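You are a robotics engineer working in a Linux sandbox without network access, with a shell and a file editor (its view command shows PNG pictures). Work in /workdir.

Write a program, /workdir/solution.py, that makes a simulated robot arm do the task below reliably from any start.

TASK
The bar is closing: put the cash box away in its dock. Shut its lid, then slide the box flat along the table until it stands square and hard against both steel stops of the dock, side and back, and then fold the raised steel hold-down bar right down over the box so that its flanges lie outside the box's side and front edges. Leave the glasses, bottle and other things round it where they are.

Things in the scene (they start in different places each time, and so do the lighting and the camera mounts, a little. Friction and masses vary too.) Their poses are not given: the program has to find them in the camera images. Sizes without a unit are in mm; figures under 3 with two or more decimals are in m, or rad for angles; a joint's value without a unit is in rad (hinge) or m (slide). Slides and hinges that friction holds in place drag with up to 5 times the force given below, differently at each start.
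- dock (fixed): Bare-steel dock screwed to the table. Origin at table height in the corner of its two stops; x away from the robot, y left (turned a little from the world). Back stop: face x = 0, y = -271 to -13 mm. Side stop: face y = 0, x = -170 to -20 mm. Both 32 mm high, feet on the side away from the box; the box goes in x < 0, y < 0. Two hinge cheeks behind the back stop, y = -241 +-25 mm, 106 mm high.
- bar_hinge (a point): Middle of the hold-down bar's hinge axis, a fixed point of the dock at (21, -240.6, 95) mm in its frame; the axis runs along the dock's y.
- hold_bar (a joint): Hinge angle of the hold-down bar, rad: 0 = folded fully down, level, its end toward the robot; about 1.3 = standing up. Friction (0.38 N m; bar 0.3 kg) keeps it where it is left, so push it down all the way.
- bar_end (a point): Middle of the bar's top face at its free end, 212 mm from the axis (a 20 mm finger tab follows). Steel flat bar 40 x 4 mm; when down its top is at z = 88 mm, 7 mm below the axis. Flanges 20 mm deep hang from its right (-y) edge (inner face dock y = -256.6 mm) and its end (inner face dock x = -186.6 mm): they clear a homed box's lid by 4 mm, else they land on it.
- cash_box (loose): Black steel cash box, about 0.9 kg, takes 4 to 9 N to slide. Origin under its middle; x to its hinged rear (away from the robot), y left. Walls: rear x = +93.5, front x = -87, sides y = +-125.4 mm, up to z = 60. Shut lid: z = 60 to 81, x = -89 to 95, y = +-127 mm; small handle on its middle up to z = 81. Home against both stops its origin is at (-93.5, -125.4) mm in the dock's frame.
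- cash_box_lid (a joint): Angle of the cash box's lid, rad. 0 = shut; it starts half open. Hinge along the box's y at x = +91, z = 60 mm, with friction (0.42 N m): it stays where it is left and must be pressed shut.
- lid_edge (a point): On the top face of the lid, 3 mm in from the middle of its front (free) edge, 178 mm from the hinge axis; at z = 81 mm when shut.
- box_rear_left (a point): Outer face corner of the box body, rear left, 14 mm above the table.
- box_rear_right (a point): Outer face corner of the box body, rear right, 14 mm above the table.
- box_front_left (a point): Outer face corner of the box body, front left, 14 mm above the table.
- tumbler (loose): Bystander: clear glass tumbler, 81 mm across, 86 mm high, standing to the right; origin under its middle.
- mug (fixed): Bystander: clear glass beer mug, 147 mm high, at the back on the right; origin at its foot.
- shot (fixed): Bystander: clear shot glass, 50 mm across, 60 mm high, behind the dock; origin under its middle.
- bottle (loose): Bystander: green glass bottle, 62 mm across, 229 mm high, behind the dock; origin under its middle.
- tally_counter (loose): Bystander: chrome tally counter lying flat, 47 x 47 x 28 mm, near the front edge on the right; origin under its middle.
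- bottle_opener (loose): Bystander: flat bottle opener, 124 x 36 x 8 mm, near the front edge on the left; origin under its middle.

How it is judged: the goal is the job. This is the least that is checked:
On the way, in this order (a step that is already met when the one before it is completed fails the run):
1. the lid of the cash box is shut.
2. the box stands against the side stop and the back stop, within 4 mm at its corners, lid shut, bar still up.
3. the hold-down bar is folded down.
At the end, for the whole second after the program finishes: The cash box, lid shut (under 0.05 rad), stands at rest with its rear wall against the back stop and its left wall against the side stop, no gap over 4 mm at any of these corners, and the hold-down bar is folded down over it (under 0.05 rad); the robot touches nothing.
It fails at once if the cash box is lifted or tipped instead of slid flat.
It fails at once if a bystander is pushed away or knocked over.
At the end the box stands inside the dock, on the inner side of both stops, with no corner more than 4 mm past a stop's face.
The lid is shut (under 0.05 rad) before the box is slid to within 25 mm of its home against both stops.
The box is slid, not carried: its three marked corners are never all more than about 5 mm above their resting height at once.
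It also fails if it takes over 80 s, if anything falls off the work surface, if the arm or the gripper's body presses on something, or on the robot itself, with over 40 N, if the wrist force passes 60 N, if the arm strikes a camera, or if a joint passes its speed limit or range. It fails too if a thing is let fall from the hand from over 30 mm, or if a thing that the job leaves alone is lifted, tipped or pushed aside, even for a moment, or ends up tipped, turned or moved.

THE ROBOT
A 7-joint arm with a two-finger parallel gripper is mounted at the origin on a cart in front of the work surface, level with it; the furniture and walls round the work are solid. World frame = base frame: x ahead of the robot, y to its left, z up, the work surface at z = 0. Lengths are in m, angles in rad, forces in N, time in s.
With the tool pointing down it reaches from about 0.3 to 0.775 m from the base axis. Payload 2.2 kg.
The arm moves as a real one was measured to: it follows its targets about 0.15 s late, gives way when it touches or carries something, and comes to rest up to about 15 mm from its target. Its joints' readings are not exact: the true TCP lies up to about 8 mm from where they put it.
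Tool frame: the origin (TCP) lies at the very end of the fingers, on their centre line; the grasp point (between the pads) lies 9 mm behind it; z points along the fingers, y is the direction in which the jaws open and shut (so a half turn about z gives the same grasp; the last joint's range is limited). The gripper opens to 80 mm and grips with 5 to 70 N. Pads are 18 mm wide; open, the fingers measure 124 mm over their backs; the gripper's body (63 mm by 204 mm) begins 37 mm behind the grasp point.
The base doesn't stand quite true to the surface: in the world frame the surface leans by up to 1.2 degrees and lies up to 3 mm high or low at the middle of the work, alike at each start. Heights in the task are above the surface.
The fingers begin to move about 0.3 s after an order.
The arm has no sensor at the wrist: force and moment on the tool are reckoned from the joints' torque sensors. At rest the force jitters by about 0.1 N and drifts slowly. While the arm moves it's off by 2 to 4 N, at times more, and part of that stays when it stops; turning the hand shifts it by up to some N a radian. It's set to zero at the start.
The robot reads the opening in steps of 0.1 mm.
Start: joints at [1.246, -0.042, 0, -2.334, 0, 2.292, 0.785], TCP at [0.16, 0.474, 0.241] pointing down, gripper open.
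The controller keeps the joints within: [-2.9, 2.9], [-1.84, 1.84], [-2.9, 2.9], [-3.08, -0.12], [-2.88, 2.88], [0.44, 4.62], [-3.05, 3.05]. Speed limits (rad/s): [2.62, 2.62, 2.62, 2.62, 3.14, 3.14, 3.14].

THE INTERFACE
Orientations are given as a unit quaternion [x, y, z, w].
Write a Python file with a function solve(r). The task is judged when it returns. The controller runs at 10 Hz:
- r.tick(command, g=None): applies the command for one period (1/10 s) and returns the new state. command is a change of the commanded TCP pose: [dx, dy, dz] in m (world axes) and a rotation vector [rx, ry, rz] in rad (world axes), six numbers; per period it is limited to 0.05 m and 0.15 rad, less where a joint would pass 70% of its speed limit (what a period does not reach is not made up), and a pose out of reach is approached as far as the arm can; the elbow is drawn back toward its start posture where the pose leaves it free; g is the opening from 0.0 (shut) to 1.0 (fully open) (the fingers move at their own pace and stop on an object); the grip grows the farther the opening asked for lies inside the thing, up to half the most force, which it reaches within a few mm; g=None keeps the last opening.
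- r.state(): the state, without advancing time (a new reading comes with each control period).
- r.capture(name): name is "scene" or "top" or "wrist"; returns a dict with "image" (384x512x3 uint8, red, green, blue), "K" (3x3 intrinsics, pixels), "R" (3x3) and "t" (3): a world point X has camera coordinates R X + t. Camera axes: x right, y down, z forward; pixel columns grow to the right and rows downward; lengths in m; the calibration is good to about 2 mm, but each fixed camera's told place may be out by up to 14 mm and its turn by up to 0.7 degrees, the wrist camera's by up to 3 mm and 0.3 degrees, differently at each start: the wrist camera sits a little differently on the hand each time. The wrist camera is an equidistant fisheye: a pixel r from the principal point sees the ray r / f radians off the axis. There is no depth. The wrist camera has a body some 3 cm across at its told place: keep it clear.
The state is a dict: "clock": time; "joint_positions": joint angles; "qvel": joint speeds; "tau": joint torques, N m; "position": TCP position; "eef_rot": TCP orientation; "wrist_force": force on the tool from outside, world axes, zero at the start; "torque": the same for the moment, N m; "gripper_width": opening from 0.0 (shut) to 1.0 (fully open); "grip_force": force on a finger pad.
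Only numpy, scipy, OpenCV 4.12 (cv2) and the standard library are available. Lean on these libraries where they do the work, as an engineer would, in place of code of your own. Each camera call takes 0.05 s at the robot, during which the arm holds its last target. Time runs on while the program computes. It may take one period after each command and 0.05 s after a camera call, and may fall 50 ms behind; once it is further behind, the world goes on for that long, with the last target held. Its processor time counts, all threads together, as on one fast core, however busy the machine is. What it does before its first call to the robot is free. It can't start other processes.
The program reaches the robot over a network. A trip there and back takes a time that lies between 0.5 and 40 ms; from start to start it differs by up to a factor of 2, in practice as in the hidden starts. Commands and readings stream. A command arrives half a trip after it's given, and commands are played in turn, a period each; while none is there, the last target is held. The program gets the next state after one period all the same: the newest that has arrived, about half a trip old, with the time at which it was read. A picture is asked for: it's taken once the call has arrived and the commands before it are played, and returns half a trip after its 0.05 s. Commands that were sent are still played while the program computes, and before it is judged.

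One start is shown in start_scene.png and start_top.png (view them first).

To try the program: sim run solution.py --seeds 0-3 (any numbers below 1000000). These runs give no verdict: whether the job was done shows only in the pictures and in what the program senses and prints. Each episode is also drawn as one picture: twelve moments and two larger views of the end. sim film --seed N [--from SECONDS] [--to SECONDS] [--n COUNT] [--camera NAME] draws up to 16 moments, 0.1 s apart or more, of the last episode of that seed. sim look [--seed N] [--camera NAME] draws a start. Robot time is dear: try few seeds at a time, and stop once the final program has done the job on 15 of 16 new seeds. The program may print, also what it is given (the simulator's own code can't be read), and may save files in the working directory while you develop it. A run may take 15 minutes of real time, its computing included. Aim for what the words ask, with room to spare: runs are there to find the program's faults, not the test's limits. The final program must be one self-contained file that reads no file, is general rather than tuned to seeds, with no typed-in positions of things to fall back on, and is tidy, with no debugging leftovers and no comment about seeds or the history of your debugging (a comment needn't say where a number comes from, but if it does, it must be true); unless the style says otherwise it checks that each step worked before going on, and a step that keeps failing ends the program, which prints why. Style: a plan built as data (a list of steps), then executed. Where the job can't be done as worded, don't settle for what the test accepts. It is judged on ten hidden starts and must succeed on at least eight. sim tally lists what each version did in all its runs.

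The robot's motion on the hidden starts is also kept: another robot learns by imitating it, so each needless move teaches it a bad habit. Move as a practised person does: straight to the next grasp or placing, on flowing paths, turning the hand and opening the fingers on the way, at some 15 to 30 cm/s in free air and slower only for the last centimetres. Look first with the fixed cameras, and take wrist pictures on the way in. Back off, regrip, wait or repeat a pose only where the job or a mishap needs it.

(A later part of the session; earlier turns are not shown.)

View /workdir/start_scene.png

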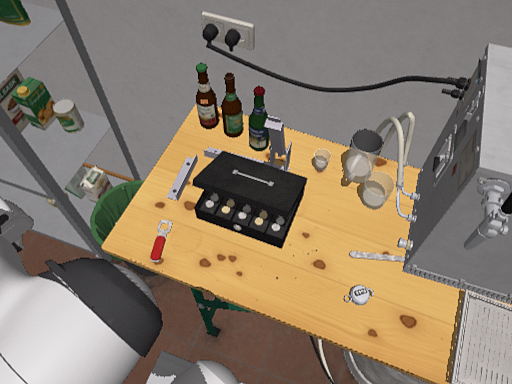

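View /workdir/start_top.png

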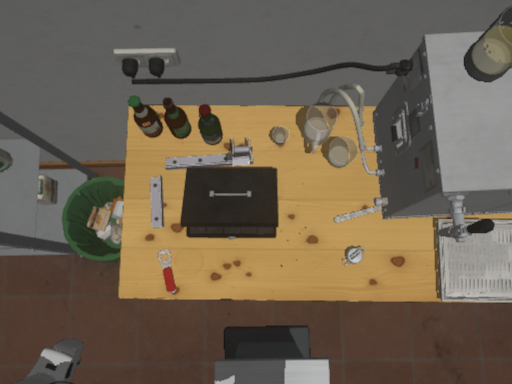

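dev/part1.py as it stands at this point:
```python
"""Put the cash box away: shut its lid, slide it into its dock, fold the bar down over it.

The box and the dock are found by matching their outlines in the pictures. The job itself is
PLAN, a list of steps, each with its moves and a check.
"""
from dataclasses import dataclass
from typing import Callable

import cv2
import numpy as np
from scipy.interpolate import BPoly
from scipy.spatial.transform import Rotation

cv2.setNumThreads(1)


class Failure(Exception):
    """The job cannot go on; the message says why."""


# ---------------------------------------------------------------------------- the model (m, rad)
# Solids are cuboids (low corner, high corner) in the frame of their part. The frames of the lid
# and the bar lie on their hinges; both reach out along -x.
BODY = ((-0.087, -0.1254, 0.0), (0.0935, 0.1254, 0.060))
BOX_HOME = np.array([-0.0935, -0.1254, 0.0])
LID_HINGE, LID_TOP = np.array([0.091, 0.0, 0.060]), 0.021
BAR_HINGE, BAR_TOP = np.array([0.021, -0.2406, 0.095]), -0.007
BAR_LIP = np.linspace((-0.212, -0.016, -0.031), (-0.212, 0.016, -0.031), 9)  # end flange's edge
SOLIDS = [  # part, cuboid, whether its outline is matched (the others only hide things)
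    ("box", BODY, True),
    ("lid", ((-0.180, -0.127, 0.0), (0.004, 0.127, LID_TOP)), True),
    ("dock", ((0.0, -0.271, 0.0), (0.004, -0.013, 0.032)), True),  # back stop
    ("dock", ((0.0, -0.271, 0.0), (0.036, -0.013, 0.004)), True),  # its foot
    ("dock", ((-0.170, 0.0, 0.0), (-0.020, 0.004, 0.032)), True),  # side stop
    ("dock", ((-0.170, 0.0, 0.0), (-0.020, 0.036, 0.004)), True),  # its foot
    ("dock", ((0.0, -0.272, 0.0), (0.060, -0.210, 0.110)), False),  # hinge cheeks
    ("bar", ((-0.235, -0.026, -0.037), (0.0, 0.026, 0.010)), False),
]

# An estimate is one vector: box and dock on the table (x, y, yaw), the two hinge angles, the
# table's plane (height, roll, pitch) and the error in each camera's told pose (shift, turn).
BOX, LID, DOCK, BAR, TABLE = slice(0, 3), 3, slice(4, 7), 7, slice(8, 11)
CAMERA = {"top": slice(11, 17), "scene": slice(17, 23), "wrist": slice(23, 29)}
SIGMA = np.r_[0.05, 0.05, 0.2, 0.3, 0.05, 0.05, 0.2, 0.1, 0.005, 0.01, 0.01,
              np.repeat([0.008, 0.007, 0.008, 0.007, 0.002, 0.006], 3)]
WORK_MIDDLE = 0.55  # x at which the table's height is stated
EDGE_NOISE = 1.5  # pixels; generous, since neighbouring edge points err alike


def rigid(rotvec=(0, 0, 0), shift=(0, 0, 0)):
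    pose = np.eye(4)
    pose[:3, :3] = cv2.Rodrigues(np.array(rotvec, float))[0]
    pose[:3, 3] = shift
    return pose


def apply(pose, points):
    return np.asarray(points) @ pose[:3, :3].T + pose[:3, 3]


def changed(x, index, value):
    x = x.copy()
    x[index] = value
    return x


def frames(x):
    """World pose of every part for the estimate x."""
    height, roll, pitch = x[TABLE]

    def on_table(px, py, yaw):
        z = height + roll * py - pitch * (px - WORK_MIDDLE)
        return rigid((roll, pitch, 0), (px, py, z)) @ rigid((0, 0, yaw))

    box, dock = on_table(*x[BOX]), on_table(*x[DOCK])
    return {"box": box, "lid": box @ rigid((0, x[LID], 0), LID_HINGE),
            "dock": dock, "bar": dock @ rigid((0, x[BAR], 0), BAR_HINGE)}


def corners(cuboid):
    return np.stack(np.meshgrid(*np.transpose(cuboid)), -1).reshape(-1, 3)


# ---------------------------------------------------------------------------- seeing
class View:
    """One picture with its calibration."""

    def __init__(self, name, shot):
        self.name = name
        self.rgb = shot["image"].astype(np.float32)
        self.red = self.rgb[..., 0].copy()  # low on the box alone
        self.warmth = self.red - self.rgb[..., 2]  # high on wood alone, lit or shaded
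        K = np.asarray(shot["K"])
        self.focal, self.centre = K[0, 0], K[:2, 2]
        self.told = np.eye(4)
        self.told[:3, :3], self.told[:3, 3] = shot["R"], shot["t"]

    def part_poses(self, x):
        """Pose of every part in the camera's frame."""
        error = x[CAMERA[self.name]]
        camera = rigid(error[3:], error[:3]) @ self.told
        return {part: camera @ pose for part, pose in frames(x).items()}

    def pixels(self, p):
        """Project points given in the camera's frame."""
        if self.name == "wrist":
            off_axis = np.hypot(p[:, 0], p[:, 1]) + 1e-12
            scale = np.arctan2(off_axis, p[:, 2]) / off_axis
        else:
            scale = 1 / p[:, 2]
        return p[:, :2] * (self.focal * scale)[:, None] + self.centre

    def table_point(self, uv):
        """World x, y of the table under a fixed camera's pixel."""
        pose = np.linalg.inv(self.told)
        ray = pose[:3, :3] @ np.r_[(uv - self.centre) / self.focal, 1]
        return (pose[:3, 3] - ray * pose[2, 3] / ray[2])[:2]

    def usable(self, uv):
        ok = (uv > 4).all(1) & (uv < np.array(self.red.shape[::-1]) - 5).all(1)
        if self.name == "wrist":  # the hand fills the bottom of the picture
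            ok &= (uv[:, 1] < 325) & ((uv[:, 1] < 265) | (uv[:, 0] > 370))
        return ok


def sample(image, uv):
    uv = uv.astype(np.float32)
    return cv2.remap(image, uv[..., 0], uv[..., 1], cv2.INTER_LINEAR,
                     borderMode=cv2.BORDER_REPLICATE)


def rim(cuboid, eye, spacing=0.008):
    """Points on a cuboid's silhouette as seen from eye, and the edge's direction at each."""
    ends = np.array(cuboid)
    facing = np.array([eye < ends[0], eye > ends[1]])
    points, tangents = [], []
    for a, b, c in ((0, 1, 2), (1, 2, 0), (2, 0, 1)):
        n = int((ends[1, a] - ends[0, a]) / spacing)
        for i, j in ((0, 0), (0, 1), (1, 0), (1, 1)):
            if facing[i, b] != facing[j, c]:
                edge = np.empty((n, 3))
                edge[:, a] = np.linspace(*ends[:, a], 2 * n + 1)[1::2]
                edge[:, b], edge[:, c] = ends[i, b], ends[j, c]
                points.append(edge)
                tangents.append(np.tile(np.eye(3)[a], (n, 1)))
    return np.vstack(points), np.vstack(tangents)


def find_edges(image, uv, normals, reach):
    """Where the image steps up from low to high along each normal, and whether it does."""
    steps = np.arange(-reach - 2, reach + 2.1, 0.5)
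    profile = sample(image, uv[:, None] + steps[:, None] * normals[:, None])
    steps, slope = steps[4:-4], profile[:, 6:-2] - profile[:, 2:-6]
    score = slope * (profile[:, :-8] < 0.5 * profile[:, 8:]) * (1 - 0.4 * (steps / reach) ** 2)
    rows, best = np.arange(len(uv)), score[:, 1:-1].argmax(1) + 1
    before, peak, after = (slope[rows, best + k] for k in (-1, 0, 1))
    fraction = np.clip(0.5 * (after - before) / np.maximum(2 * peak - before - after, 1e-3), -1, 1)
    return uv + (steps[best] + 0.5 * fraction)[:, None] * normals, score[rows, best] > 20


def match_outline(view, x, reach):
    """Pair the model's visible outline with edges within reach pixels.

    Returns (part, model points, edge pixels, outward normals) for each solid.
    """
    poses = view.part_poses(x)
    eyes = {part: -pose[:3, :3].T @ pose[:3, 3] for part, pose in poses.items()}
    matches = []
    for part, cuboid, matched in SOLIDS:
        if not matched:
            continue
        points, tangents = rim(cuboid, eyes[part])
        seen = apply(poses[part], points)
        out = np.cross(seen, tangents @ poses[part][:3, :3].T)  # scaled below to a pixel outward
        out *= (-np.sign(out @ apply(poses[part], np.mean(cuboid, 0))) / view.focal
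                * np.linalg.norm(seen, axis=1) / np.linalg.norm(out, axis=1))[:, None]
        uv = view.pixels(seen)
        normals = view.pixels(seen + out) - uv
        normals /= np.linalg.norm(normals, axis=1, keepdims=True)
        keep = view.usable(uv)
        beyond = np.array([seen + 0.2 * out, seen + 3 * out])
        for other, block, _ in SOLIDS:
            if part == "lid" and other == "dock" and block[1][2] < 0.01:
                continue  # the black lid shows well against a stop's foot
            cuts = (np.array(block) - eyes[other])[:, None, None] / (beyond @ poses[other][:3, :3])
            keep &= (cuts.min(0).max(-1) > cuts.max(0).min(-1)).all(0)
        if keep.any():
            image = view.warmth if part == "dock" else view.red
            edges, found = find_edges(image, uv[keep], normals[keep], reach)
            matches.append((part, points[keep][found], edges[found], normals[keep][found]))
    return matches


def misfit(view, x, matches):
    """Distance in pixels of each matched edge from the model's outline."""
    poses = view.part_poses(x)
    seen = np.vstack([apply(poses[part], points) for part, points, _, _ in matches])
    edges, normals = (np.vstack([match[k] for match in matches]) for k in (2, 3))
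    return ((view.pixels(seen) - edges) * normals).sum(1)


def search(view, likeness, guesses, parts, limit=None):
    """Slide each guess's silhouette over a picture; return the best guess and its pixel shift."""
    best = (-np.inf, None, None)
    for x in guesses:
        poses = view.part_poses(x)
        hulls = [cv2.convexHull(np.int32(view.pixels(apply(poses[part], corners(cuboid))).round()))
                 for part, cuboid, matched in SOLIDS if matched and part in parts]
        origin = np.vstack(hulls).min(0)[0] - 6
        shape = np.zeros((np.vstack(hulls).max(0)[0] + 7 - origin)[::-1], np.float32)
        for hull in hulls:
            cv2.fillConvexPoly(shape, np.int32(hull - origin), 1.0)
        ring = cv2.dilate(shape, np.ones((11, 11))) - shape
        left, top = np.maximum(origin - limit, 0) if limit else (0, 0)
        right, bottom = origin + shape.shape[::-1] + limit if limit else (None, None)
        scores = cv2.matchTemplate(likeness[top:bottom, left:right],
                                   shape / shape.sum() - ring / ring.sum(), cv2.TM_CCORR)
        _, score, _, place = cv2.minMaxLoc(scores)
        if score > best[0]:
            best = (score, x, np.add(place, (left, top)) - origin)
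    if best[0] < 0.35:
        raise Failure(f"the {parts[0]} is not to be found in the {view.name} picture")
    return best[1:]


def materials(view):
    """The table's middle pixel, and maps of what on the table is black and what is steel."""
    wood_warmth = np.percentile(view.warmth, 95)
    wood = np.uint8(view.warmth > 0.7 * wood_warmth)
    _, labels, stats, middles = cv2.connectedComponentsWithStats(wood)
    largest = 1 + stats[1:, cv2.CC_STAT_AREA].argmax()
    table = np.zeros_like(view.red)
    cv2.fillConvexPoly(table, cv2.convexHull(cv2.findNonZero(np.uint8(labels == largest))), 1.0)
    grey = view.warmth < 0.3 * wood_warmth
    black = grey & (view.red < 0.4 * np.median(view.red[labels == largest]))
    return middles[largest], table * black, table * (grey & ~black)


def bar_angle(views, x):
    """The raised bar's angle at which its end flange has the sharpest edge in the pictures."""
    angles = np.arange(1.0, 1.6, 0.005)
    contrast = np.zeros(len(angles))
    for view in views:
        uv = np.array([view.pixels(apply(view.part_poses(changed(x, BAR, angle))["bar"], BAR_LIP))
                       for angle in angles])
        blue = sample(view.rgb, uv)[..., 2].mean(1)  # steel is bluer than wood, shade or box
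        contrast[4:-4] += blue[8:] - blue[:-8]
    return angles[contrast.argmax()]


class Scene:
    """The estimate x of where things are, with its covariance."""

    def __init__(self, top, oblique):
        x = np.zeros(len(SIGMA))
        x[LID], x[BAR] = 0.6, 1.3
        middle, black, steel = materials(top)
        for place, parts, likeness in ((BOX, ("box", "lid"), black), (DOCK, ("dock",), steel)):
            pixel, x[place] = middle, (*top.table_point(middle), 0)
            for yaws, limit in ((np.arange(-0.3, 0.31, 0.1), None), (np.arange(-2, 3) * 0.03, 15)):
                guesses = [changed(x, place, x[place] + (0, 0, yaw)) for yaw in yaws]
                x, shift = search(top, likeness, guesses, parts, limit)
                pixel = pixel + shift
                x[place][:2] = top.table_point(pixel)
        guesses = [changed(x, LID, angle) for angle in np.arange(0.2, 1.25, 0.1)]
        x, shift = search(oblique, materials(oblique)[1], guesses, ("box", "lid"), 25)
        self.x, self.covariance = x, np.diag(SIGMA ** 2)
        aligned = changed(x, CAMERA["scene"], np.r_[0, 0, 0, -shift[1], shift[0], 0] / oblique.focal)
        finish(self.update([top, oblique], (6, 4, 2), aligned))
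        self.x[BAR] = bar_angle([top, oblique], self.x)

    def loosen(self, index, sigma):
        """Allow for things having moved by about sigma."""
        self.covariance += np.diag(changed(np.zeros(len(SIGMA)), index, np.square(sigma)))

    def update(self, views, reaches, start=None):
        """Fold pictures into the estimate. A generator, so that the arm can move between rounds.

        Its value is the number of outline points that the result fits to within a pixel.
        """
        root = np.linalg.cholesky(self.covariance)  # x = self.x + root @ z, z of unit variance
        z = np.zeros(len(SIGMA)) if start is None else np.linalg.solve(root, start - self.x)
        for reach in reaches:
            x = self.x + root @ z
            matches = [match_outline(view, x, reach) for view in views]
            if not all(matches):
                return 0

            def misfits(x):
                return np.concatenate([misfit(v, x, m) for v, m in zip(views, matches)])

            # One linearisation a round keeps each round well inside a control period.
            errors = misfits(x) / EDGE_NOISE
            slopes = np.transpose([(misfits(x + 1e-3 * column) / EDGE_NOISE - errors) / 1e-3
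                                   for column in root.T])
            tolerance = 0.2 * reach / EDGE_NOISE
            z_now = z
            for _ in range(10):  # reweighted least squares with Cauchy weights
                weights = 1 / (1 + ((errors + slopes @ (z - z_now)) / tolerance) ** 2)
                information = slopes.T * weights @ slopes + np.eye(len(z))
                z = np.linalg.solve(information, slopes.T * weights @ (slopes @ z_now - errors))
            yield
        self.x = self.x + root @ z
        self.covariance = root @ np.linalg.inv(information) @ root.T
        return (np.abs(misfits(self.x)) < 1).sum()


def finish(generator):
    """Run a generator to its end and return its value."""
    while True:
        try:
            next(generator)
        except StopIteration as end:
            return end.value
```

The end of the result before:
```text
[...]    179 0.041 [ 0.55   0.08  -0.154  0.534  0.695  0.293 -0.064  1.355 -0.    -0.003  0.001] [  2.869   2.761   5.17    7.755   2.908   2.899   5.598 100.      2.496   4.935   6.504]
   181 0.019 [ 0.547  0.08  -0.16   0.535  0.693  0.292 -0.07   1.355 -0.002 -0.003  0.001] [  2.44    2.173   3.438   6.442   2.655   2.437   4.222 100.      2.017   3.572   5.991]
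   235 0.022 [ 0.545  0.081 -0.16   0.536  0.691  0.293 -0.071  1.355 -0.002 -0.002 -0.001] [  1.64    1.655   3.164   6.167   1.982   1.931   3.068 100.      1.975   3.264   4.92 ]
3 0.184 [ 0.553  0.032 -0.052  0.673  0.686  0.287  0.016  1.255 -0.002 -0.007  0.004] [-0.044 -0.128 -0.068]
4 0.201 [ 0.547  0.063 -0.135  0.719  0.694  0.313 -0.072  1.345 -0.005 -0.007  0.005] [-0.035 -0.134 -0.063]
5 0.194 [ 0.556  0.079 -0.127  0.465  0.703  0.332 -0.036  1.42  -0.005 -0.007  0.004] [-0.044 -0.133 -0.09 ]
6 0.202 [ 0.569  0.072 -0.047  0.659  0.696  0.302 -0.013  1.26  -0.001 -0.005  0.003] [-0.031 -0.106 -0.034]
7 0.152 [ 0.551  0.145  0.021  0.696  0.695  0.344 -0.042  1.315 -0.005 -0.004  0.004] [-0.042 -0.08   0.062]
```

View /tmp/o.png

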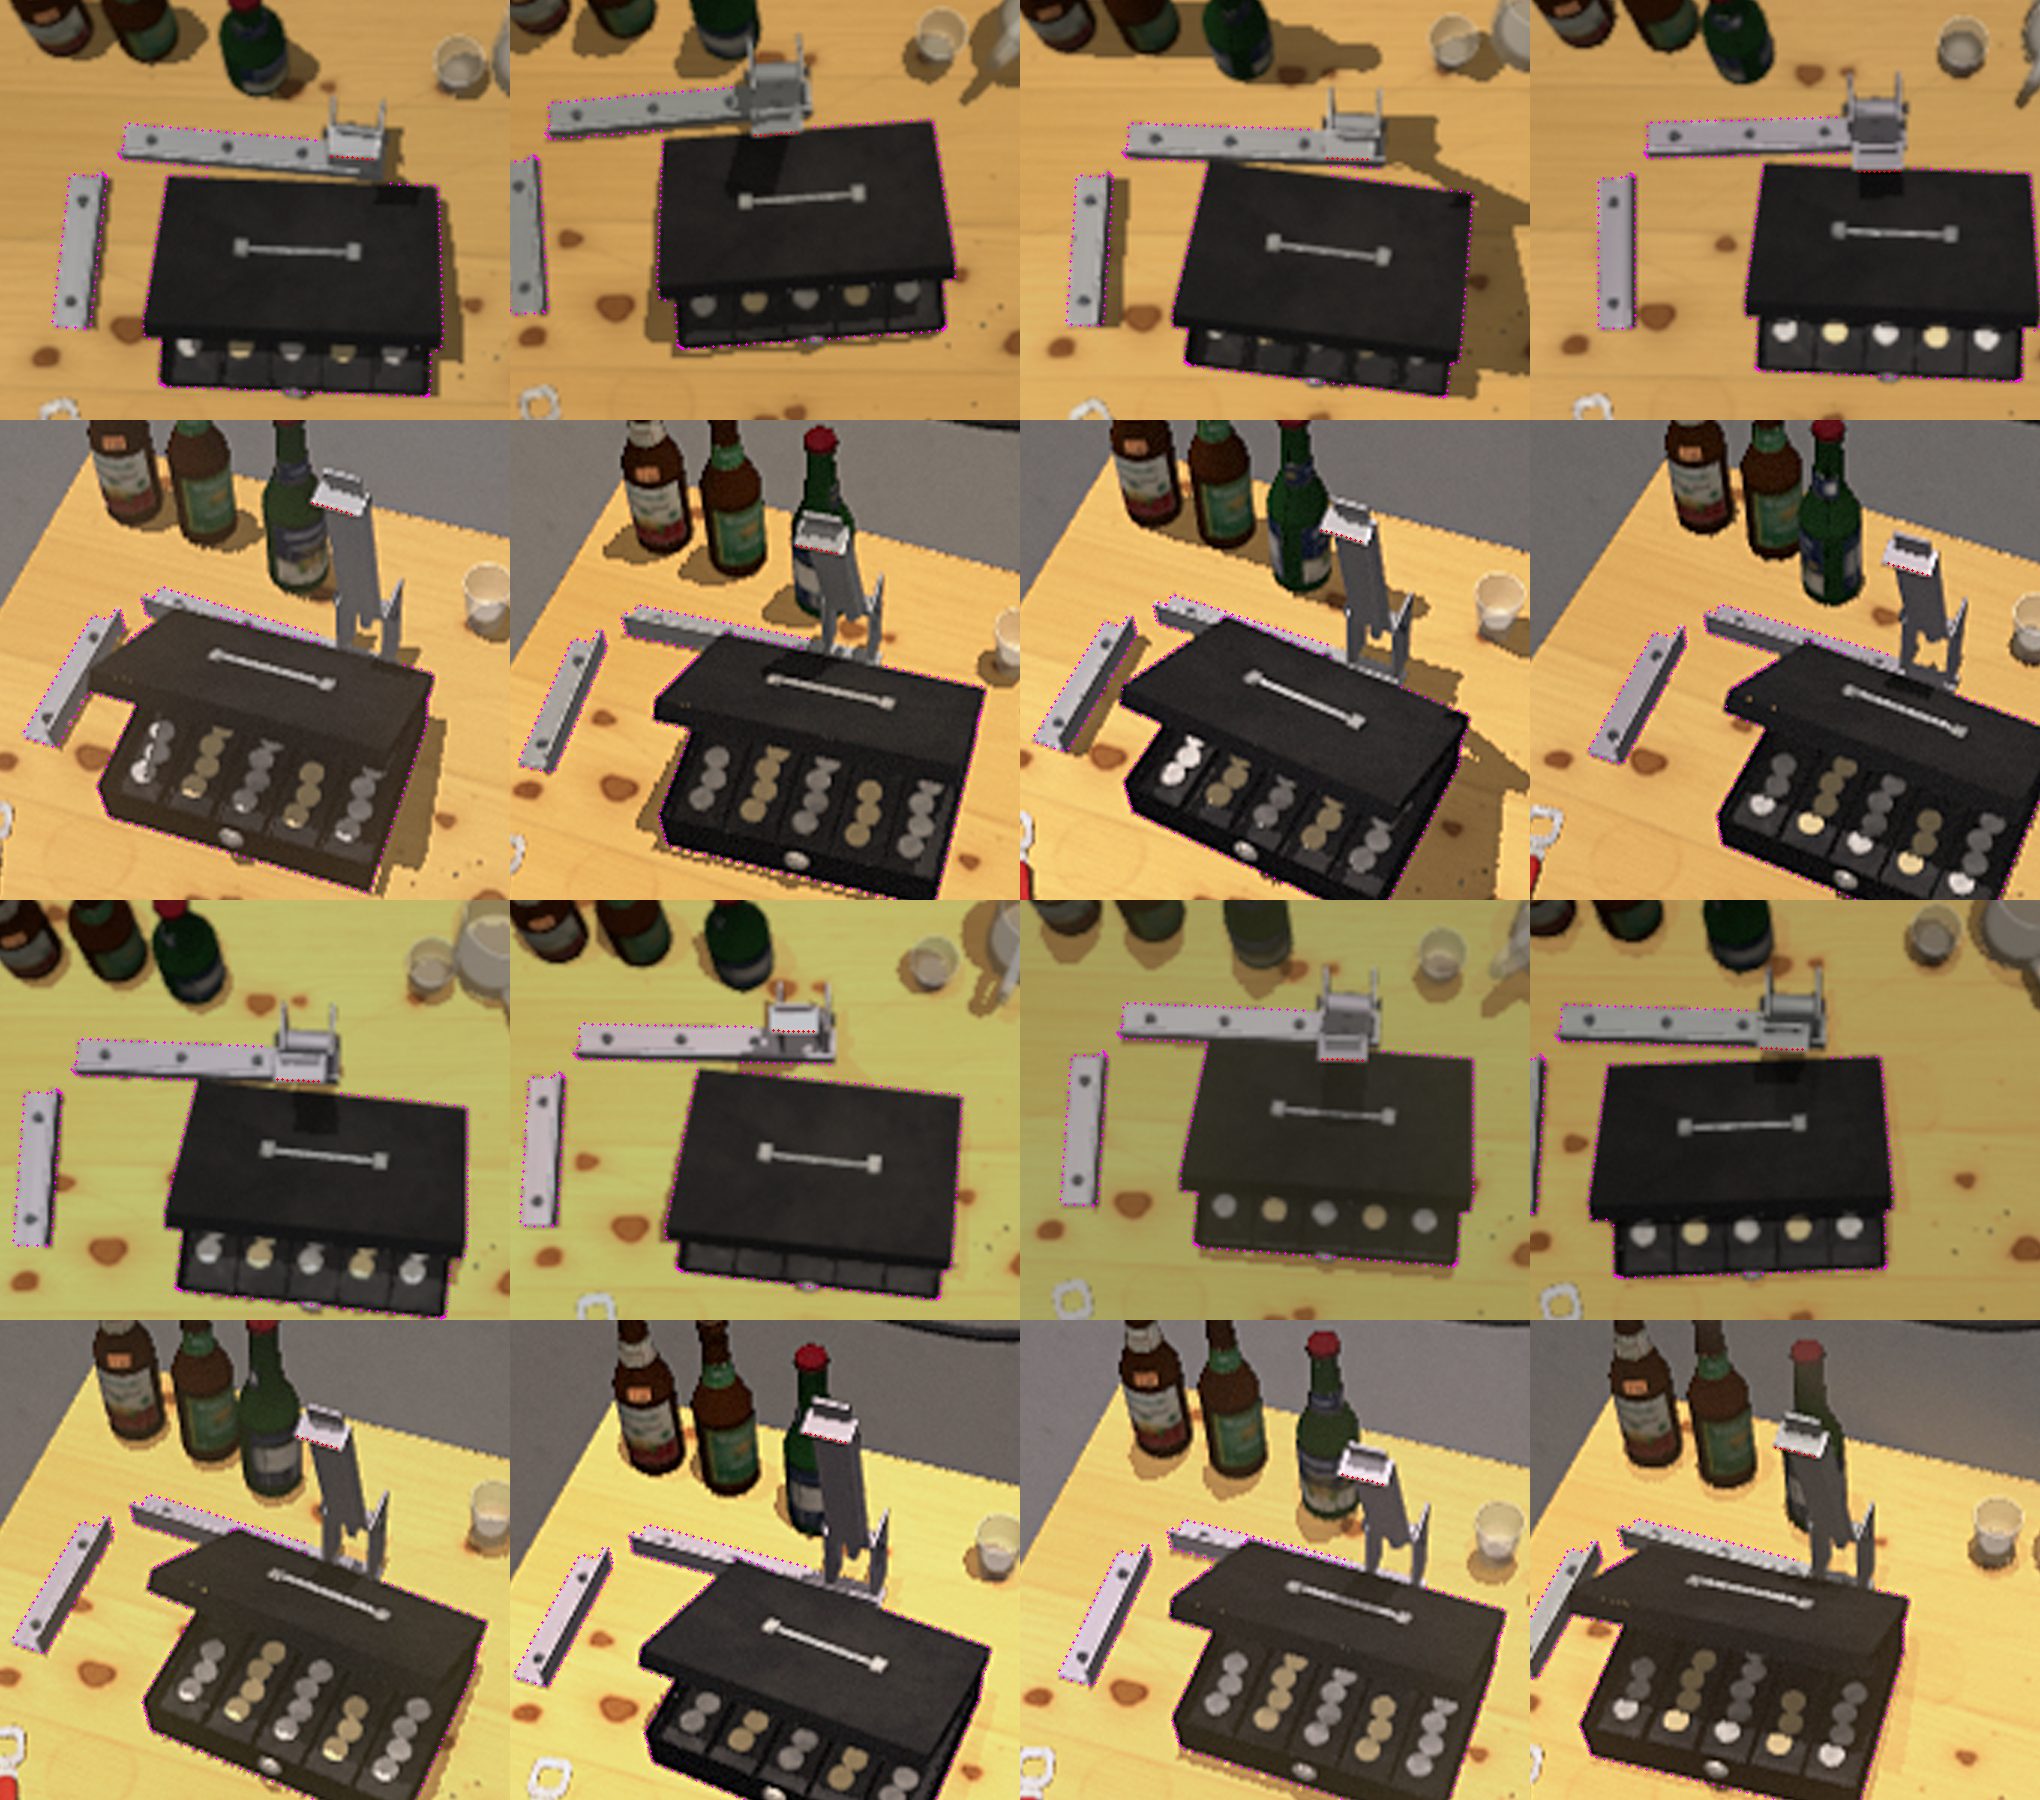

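```bash
cd /workdir; python3 - <<'E'
s=open('/workdir/dev/part1.py').read()
s=s[:s.index("\n\ndef finish")]
s=s.replace("finish(self.update([top, oblique], (6, 4, 2), aligned))","self.update([top, oblique], (6, 4, 2), aligned)")
s=s.replace('''        """Fold pictures into the estimate. A generator, so that the arm can move between rounds.

        Its value is the number of outline points that the result fits to within a pixel.
        """''','''        """Fold pictures into the estimate, seeking edges within each reach (pixels) in turn.

        Returns the number of outline points that the result fits to within a pixel.
        """''')
s=s.replace("            yield\n","").replace("One linearisation a round keeps each round well inside a control period.","One linearisation a round keeps this quick enough to run while the arm moves.")
s=s.replace("[0.008, 0.007, 0.008, 0.007, 0.002, 0.006]","[0.012, 0.010, 0.012, 0.010, 0.002, 0.007]").replace("EDGE_NOISE = 1.5","EDGE_NOISE = 1.0")
s=s.replace("import BPoly","import BSpline")
s+='''

# ---------------------------------------------------------------------------- moving
PERIOD = 0.1
CRUISE, ACCELERATION = 0.28, 0.6
SHUT, SPREAD = 0.0, 0.85  # gripper openings
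PAD_HALF_WIDTH, FULL_OPENING = 0.009, 0.080


def hand(frame, yaw, lean=(0, 0)):
    """Fingers down in a frame, turned by yaw, the wrist leaning toward the frame's x and y."""
    return (Rotation.from_matrix(frame[:3, :3]) * Rotation.from_rotvec((-lean[1], lean[0], 0))
            * Rotation.from_euler("xz", (np.pi, yaw)))


def ease(u):
    u = np.clip(u, 0, 1)
    return u * u * (3 - 2 * u)


def timed_path(points, first_speed, last_speed, top_speed):
    """Positions, one a period, along a smooth curve that rounds the corners of a polyline."""
    knots = np.r_[0, 0, np.linspace(0, 1, len(points) - 1), 1, 1]
    curve = BSpline(knots, np.array(points), 2)(np.linspace(0, 1, 200))
    chords = np.diff(curve, axis=0)
    lengths = np.linalg.norm(chords, axis=1) + 1e-9
    bends = np.linalg.norm(np.diff(chords / lengths[:, None], axis=0), axis=1) / lengths[1:]
    limits = np.r_[first_speed, np.sqrt(ACCELERATION / (bends + 1e-6)).clip(0.05, top_speed), last_speed]
    along = np.r_[0, np.cumsum(lengths)]
    speeds = np.sqrt((limits ** 2 + 2 * ACCELERATION * np.abs(along[:, None] - along)).min(1))
    times = np.r_[0, np.cumsum(2 * lengths / (speeds[1:] + speeds[:-1]))]
    ticks = np.linspace(0, times[-1], max(2, round(times[-1] / PERIOD)) + 1)[1:]
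    return np.transpose([np.interp(ticks, times, axis) for axis in curve.T])


class Arm:
    """The robot, steered by absolute targets."""

    def __init__(self, robot):
        self.robot = robot
        self.state = robot.state()
        self.target, self.target_turn = self.position, self.turn
        self.speed = 0.0
        self.free_force = np.zeros(3)

    @property
    def position(self):
        return np.array(self.state["position"])

    @property
    def turn(self):
        return Rotation.from_quat(self.state["eef_rot"])

    @property
    def push(self):
        """The force with which the hand presses on things, world axes."""
        return self.free_force - self.state["wrist_force"]

    def view(self, name):
        return View(name, self.robot.capture(name))

    def step(self, position, turn=None, grip=None, free=False):
        """Command one period. In free air the force reading's offset is learnt."""
        shift = position - self.target
        spin = np.zeros(3) if turn is None else (turn * self.target_turn.inv()).as_rotvec()
        shift *= min(1, 0.04 / (np.linalg.norm(shift) + 1e-9))
        spin *= min(1, 0.12 / (np.linalg.norm(spin) + 1e-9))
        self.state = self.robot.tick(np.r_[shift, spin], grip)
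        self.target = self.target + shift
        self.target_turn = Rotation.from_rotvec(spin) * self.target_turn
        self.speed = np.linalg.norm(shift) / PERIOD
        if free:
            self.free_force -= 0.25 * self.push.clip(-3, 3)
        if np.linalg.norm(self.push) > 42:
            self.robot.tick(np.r_[self.position - self.target, 0, 0, 0])
            raise Failure("the hand met more resistance than the job can account for")


@dataclass
class Travel:
    """Carry the hand through free air along a route, taking wrist pictures on the way."""
    route: Callable  # (estimate, hand position) -> polyline, final orientation
    grip: float
    arrival_speed: float = 0.0
    looks: tuple = ()  # shares of the travel time at which to take a picture
    turning: tuple = (0.1, 0.85)  # the part of the travel time in which the hand turns

    def run(self, arm, scene):
        start, first_turn = arm.position, arm.target_turn
        points, last_turn = self.route(scene.x, start)
        lead = [arm.target, start] if np.linalg.norm(arm.target - start) > 0.004 else [arm.target]
        path = timed_path(lead + list(points), 0.0, self.arrival_speed, CRUISE)
        looks = {int(share * len(path)) for share in self.looks}
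        for i in range(len(path)):
            clear = np.linalg.norm(arm.position - start) > 0.01
            turned = ease(np.interp((i + 1) / len(path), self.turning, (0, 1)))
            turn = Rotation.from_rotvec(turned * (last_turn * first_turn.inv()).as_rotvec())
            arm.step(path[i], turn * first_turn, self.grip if i >= len(lead) else None, clear)
            if i in looks:
                scene.update([arm.view("wrist")], (20, 10, 4, 2) if i == min(looks) else (6, 2))
                points, last_turn = self.route(scene.x, start)
                path[i:] += np.outer(ease(np.linspace(0, 1, len(path) - i)), points[-1] - path[-1])


@dataclass
class Fold:
    """Press a hinged part down with the shut fingertips, following its arc, until it resists."""
    part: str
    angle: int  # its place in the estimate
    spot: tuple  # where the fingers press, in the part's frame
    force: float  # more than the hinge can drag with
    speed: float

    STANDOFF = 0.018

    def tip(self, x, angle):
        """Where the TCP is when the pads' near edge is on the spot with the hinge at angle."""
        poses = frames(changed(x, self.angle, angle))
        return apply(poses[self.part], self.spot) + PAD_HALF_WIDTH * poses["dock"][:3, 0]

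    def start_angle(self, x):
        return x[self.angle] + self.STANDOFF / -self.spot[0]

    def run(self, arm, scene):
        x, radius = scene.x, -self.spot[0]
        arc, speed = self.start_angle(x) * radius, arm.speed  # arc: the way still to go
        while arc > -0.05:
            angle = max(arc / radius, 0)
            down = -frames(changed(x, self.angle, angle))[self.part][:3, 2]
            if arm.push @ down > self.force:
                break
            speed = min(speed + 0.04, self.speed, 0.04 + 2.5 * max(arc, 0))
            arc -= speed * PERIOD
            arm.step(self.tip(x, max(arc / radius, 0)) + max(-arc, 0) * down)
        shut = self.tip(x, 0)
        scene.x[self.angle] = np.arcsin(np.clip((arm.position[2] - shut[2]) / radius, -1, 1))


class Seat:
    """Slide the box with its front right corner between the spread fingers.

    It goes to the back stop first and along that to the side stop, so that it cannot wedge
    askew between the two. Then the hand presses until both stops push back.
    """
    HEIGHT = 0.050  # keeps the gripper's body above the lid
    YAW, LEAN = np.pi / 4, (-0.13, -0.13)
    STANDOFF, LEAD, FORCE = 0.014, 0.008, 18.0

    def grasp(self, standoff=0.0):
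        """The TCP in the box's frame."""
        depth = SPREAD * FULL_OPENING / 2 - PAD_HALF_WIDTH - standoff
        return np.array(BODY[0]) + (depth / np.sqrt(2), depth / np.sqrt(2), self.HEIGHT)

    def run(self, arm, scene):
        poses = frames(scene.x)
        dock, into_dock = poses["dock"], np.linalg.inv(poses["dock"])
        first = apply(into_dock @ poses["box"], self.grasp())
        home = BOX_HOME + self.grasp()
        last = home + (self.LEAD, 0, 0)
        landing = np.array([last[0], min(first[1] + last[0] - first[0], home[1] - 0.002), home[2]])
        path = timed_path([arm.target, *apply(dock, [first, landing, last])], arm.speed, 0.03, 0.09)
        first_turn = arm.target_turn
        spin = (hand(dock, self.YAW, self.LEAN) * first_turn.inv()).as_rotvec()
        for i, position in enumerate(path):
            arm.step(position, Rotation.from_rotvec(ease(i / 7) * spin) * first_turn)
        for _ in range(25):
            lacking = self.FORCE - (arm.push @ dock[:3, :2])
            if (lacking < 2).all():
                break
            arm.step(arm.target + dock[:3, :2] @ np.clip(0.0004 * lacking, 0, 0.004))
        scene.place_box_home()


# ---------------------------------------------------------------------------- the job
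PRESS_LID = Fold("lid", LID, (-0.162, 0.090, LID_TOP), force=18.0, speed=0.13)
PRESS_BAR = Fold("bar", BAR, (-0.202, 0.0, BAR_TOP), force=16.0, speed=0.17)
SEAT = Seat()
UP = np.array([0.0, 0.0, 1.0])


def onto_lid(x, here):
    """In over the lid's left end, with the hand edge-on to the raised bar and leaning off it."""
    angle = PRESS_LID.start_angle(x)
    goal = PRESS_LID.tip(x, angle)
    above = goal + 0.07 * UP
    box = frames(x)["box"]
    return [np.r_[(here[:2] + above[:2]) / 2, above[2] + 0.02], above, goal], hand(box, 1.55, (-0.1, 0.2))


def round_corner(x, here):
    """Up, across the lid and down outside the box's front right corner."""
    box = frames(x)["box"]
    outside = apply(box, SEAT.grasp(0.04))
    points = [here + 0.04 * UP, outside + 0.075 * UP, outside, apply(box, SEAT.grasp(SEAT.STANDOFF))]
    return points, hand(box, SEAT.YAW, SEAT.LEAN)


def behind_bar(x, here):
    """Back off the corner, rise in front of the bar, pass over its tab and drop in behind it."""
    dock = frames(x)["dock"]
    goal = PRESS_BAR.tip(x, PRESS_BAR.start_angle(x))
    back = here - dock[:3, :2] @ (0.025, 0.025) + 0.01 * UP
    ahead = dock[:3, 0]
    points = [back, back + 0.13 * UP, goal - 0.11 * ahead + 0.06 * UP, goal + 0.005 * ahead + 0.06 * UP, goal]
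    return points, hand(dock, 0.0)


def clear_of_bar(x, here):
    return [here + 0.04 * UP, here + 0.08 * UP], hand(frames(x)["dock"], 0.0)


def box_gaps(x):
    """Gaps from the box's rear corners to the back stop and its left corners to the side stop."""
    poses = frames(x)
    (front, right, _), (rear, left, _) = BODY
    points = apply(np.linalg.inv(poses["dock"]) @ poses["box"],
                   [(rear, right, 0), (rear, left, 0), (front, left, 0)])
    return -np.r_[points[:2, 0], points[1:, 1]]


def lid_fault(arm, scene):
    print('lid', scene.x[LID])
    if scene.x[LID] > 0.04:
        return f"the lid stopped {scene.x[LID]:.2f} rad open"
    scene.x[LID] = 0
    scene.loosen(BOX, (0.005, 0.005, 0.02))


def box_fault(arm, scene):
    scene.loosen(BOX, (0.01, 0.01, 0.04))
    n = scene.update([arm.view("top")], (6, 3, 2))
    gaps = box_gaps(scene.x)
    print('gaps', n, gaps * 1e3, scene.x[LID], (apply(np.linalg.inv(frames(scene.x)['dock']), arm.position) - BOX_HOME - SEAT.grasp()) * 1e3)
    if np.abs(gaps).max() > 0.003:
        return f"the box's corners stand {np.round(gaps * 1000, 1)} mm off the stops"


def bar_fault(arm, scene):
    print('bar', scene.x[BAR])
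    if scene.x[BAR] > 0.035:
        return f"the bar stopped {scene.x[BAR]:.2f} rad up"


@dataclass
class Step:
    name: str
    moves: list
    fault: Callable  # (arm, scene) -> what is still wrong, or None
    tries: int = 1


PLAN = [
    Step("shut the lid", [Travel(onto_lid, SHUT, 0.08, looks=(0.5, 0.7)), PRESS_LID], lid_fault),
    Step("slide the box home", [Travel(round_corner, SPREAD, 0.06, looks=(0.5,)), SEAT], box_fault),
    Step("fold the bar down", [Travel(behind_bar, SHUT, 0.06), PRESS_BAR], bar_fault),
    Step("let go", [Travel(clear_of_bar, SHUT)], box_fault),
]


def carry_out(step, arm, scene):
    for _ in range(step.tries):
        for move in step.moves:
            move.run(arm, scene)
        fault = step.fault(arm, scene)
        if fault is None:
            return
        print(f"{step.name}: {fault}")
    raise Failure(f"could not {step.name}: {fault}")


def solve(r):
    arm = Arm(r)
    try:
        scene = Scene(arm.view("top"), arm.view("scene"))
        for step in PLAN:
            carry_out(step, arm, scene)
        print("Done: the box is shut, home in its dock and held down.")
    except Failure as failure:
        print(f"Stopped: {failure}")
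'''
s=s.replace('''    def loosen(self''','''    def place_box_home(self):
        self.x[BOX] = *apply(frames(self.x)["dock"], BOX_HOME)[:2], self.x[DOCK][2]

    def loosen(self''')
open('/workdir/solution.py','w').write(s)
E
cat > dev/clear.py <<'E'
import sys; sys.path.insert(0,'.')
import solution as S, numpy as np, itertools
from solution import *
np.set_printoptions(precision=0,suppress=True,linewidth=200)
def grid(lo,hi,n): return np.stack(np.meshgrid(*[np.linspace(a,b,k) for a,b,k in zip(lo,hi,n)]),-1).reshape(-1,3)
def cyl(r,z0,z1): return np.array([(r*np.cos(a),r*np.sin(a),z) for a in np.linspace(0,6.28,24) for z in np.linspace(z0,z1,8)])
H={'body':grid((-.0315,-.102,-.112),(.0315,.102,-.046),(7,21,5)),'cam':grid((.062,.007,-.110),(.096,.041,-.076),(3,3,3)),'wrist':cyl(.055,-.3,-.112)}
def fingers(g):
    P=[]
    for sg in (1,-1):
        for z in np.linspace(0,-.046,6):
            for y in (0,.008-z*.3):
                for x_ in (-.009,.009): P.append((x_,sg*(g*.04+y),z))
    return np.array(P)
OB={'bar':[('bar',((-.212,-.02,-.031),(-.03,.02,-.007))),('bar',((-.232,-.016,-.011),(0,.016,-.007)))],'box':[('box',BODY),('lid',SOLIDS[1][1])]}
def dist(P,F,obs):
    o=[]
    for p,c in obs:
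        Q=apply(np.linalg.inv(F[p]),P); c=np.array(c); d=np.maximum(c[0]-Q,Q-c[1])
        o.append((np.linalg.norm(np.maximum(d,0),axis=1)+np.minimum(d.max(1),0)).min())
    return min(o)
class Fake:
    def __init__(s): s.p=np.array([.16,.474,.24]); s.R=Rotation.from_quat([.8121,.5835,0,0]); s.g=1; s.go=[1]*3; s.L=[]
    def state(s): return dict(position=s.p.copy(),eef_rot=s.R.as_quat(),wrist_force=np.zeros(3),gripper_width=s.g)
    def tick(s,c,g=None):
        s.p=s.p+c[:3]; s.R=Rotation.from_rotvec(c[3:])*s.R; s.go.append(s.go[-1] if g is None else g); s.g+=np.clip(s.go[-4]-s.g,-.125,.125); s.L.append((s.p,s.R,s.g)); return s.state()
res={}
for dx,dy,dyaw,lid,bar in itertools.product((-.028,-.047),(-.07,-.14),(-.1,.1),(.42,.78),(1.18,1.45)):
    x=np.zeros(29); x[DOCK]=.695,.3,0; x[BOX]=.695-.0935+dx,.3-.1254+dy,dyaw; x[LID]=lid; x[BAR]=bar
    sc=Scene.__new__(Scene); sc.x=x; sc.update=lambda *a,**k:200; r=Fake(); arm=Arm(r); arm.view=lambda n:None
    def rec(name,xs=None):
        for i,(p,R,g) in enumerate(r.L):
            F=frames(sc.x if xs is None else xs(p))
            for hn,P in {**H,'fing':fingers(g)}.items():
                for on,ob in OB.items():
                    k=(name,hn,on); d=dist(R.apply(P)+p,F,ob)
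                    if d<res.get(k,(9,))[0]: res[k]=(d,i,len(r.L),dx,dy,dyaw,lid,bar)
        r.L=[]
    def fold(Fo,name):
        x0=sc.x.copy(); A=np.linspace(Fo.start_angle(x0),0,12); T=[Fo.tip(x0,a) for a in A]
        r.L=[(t,r.R,0) for t in T]
        rec(name,lambda p:changed(x0,Fo.angle,min(x0[Fo.angle],A[np.argmin([np.linalg.norm(t-p) for t in T])])))
        r.p=T[-1]; arm.state=r.state(); arm.target=r.p-.018*UP; r.p=arm.target; sc.x[Fo.angle]=0
    PLAN[0].moves[0].run(arm,sc); rec('1 to lid'); fold(PRESS_LID,'2 lid')
    PLAN[1].moves[0].run(arm,sc); r.L=r.L[3:]; rec('3 to corner')
    sc.place_box_home(); D=frames(sc.x)['dock']; r.p=apply(D,BOX_HOME+SEAT.grasp()); r.R=hand(D,SEAT.YAW,SEAT.LEAN); arm.state=r.state(); arm.target=r.p; arm.target_turn=r.R; r.L=[(r.p,r.R,r.g)]; rec('4 home')
    PLAN[2].moves[0].run(arm,sc); r.L=r.L[2:]; rec('5 to bar'); fold(PRESS_BAR,'6 bar')
for k,v in sorted(res.items()):
    if v[0]<.035: print(k,round(v[0]*1e3),v[1:])
E
OMP_NUM_THREADS=1 python3 dev/clear.py
```

```text
('1 to lid', 'body', 'bar') 12 (24, 25, -0.047, -0.14, -0.1, 0.78, 1.45)
('1 to lid', 'body', 'box') 33 (22, 23, -0.028, -0.07, 0.1, 0.78, 1.18)
('1 to lid', 'fing', 'box') 16 (22, 23, -0.028, -0.07, -0.1, 0.42, 1.18)
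('1 to lid', 'wrist', 'bar') 29 (24, 25, -0.028, -0.14, -0.1, 0.78, 1.18)
('2 lid', 'body', 'bar') 12 (0, 12, -0.047, -0.14, -0.1, 0.78, 1.45)
('2 lid', 'body', 'box') 25 (2, 12, -0.047, -0.07, 0.1, 0.78, 1.18)
('2 lid', 'fing', 'box') -3 (11, 12, -0.028, -0.07, -0.1, 0.42, 1.18)
('2 lid', 'wrist', 'bar') 29 (0, 12, -0.028, -0.14, -0.1, 0.78, 1.18)
('3 to corner', 'body', 'bar') 18 (4, 18, -0.028, -0.14, -0.1, 0.42, 1.18)
('3 to corner', 'body', 'box') 13 (16, 17, -0.028, -0.14, 0.1, 0.78, 1.18)
('3 to corner', 'fing', 'box') 9 (16, 17, -0.028, -0.07, 0.1, 0.42, 1.18)
('4 home', 'body', 'box') 10 (0, 1, -0.028, -0.07, -0.1, 0.42, 1.18)
('4 home', 'cam', 'bar') 35 (0, 1, -0.028, -0.07, -0.1, 0.42, 1.18)
('4 home', 'fing', 'box') -1 (0, 1, -0.028, -0.07, -0.1, 0.42, 1.18)
('5 to bar', 'body', 'bar') 18 (20, 21, -0.028, -0.07, -0.1, 0.42, 1.45)
('5 to bar', 'body', 'box') 29 (0, 21, -0.028, -0.07, -0.1, 0.42, 1.45)
('5 to bar', 'cam', 'bar') 0 (5, 20, -0.028, -0.07, -0.1, 0.42, 1.18)
('5 to bar', 'fing', 'bar') 18 (19, 20, -0.028, -0.07, -0.1, 0.42, 1.18)
('5 to bar', 'fing', 'box') 13 (0, 21, -0.028, -0.07, -0.1, 0.42, 1.45)
('6 bar', 'body', 'bar') 17 (1, 12, -0.028, -0.07, -0.1, 0.42, 1.45)
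('6 bar', 'fing', 'bar') 0 (1, 12, -0.028, -0.07, -0.1, 0.42, 1.45)
('6 bar', 'fing', 'box') 7 (11, 12, -0.028, -0.07, -0.1, 0.42, 1.18)
```

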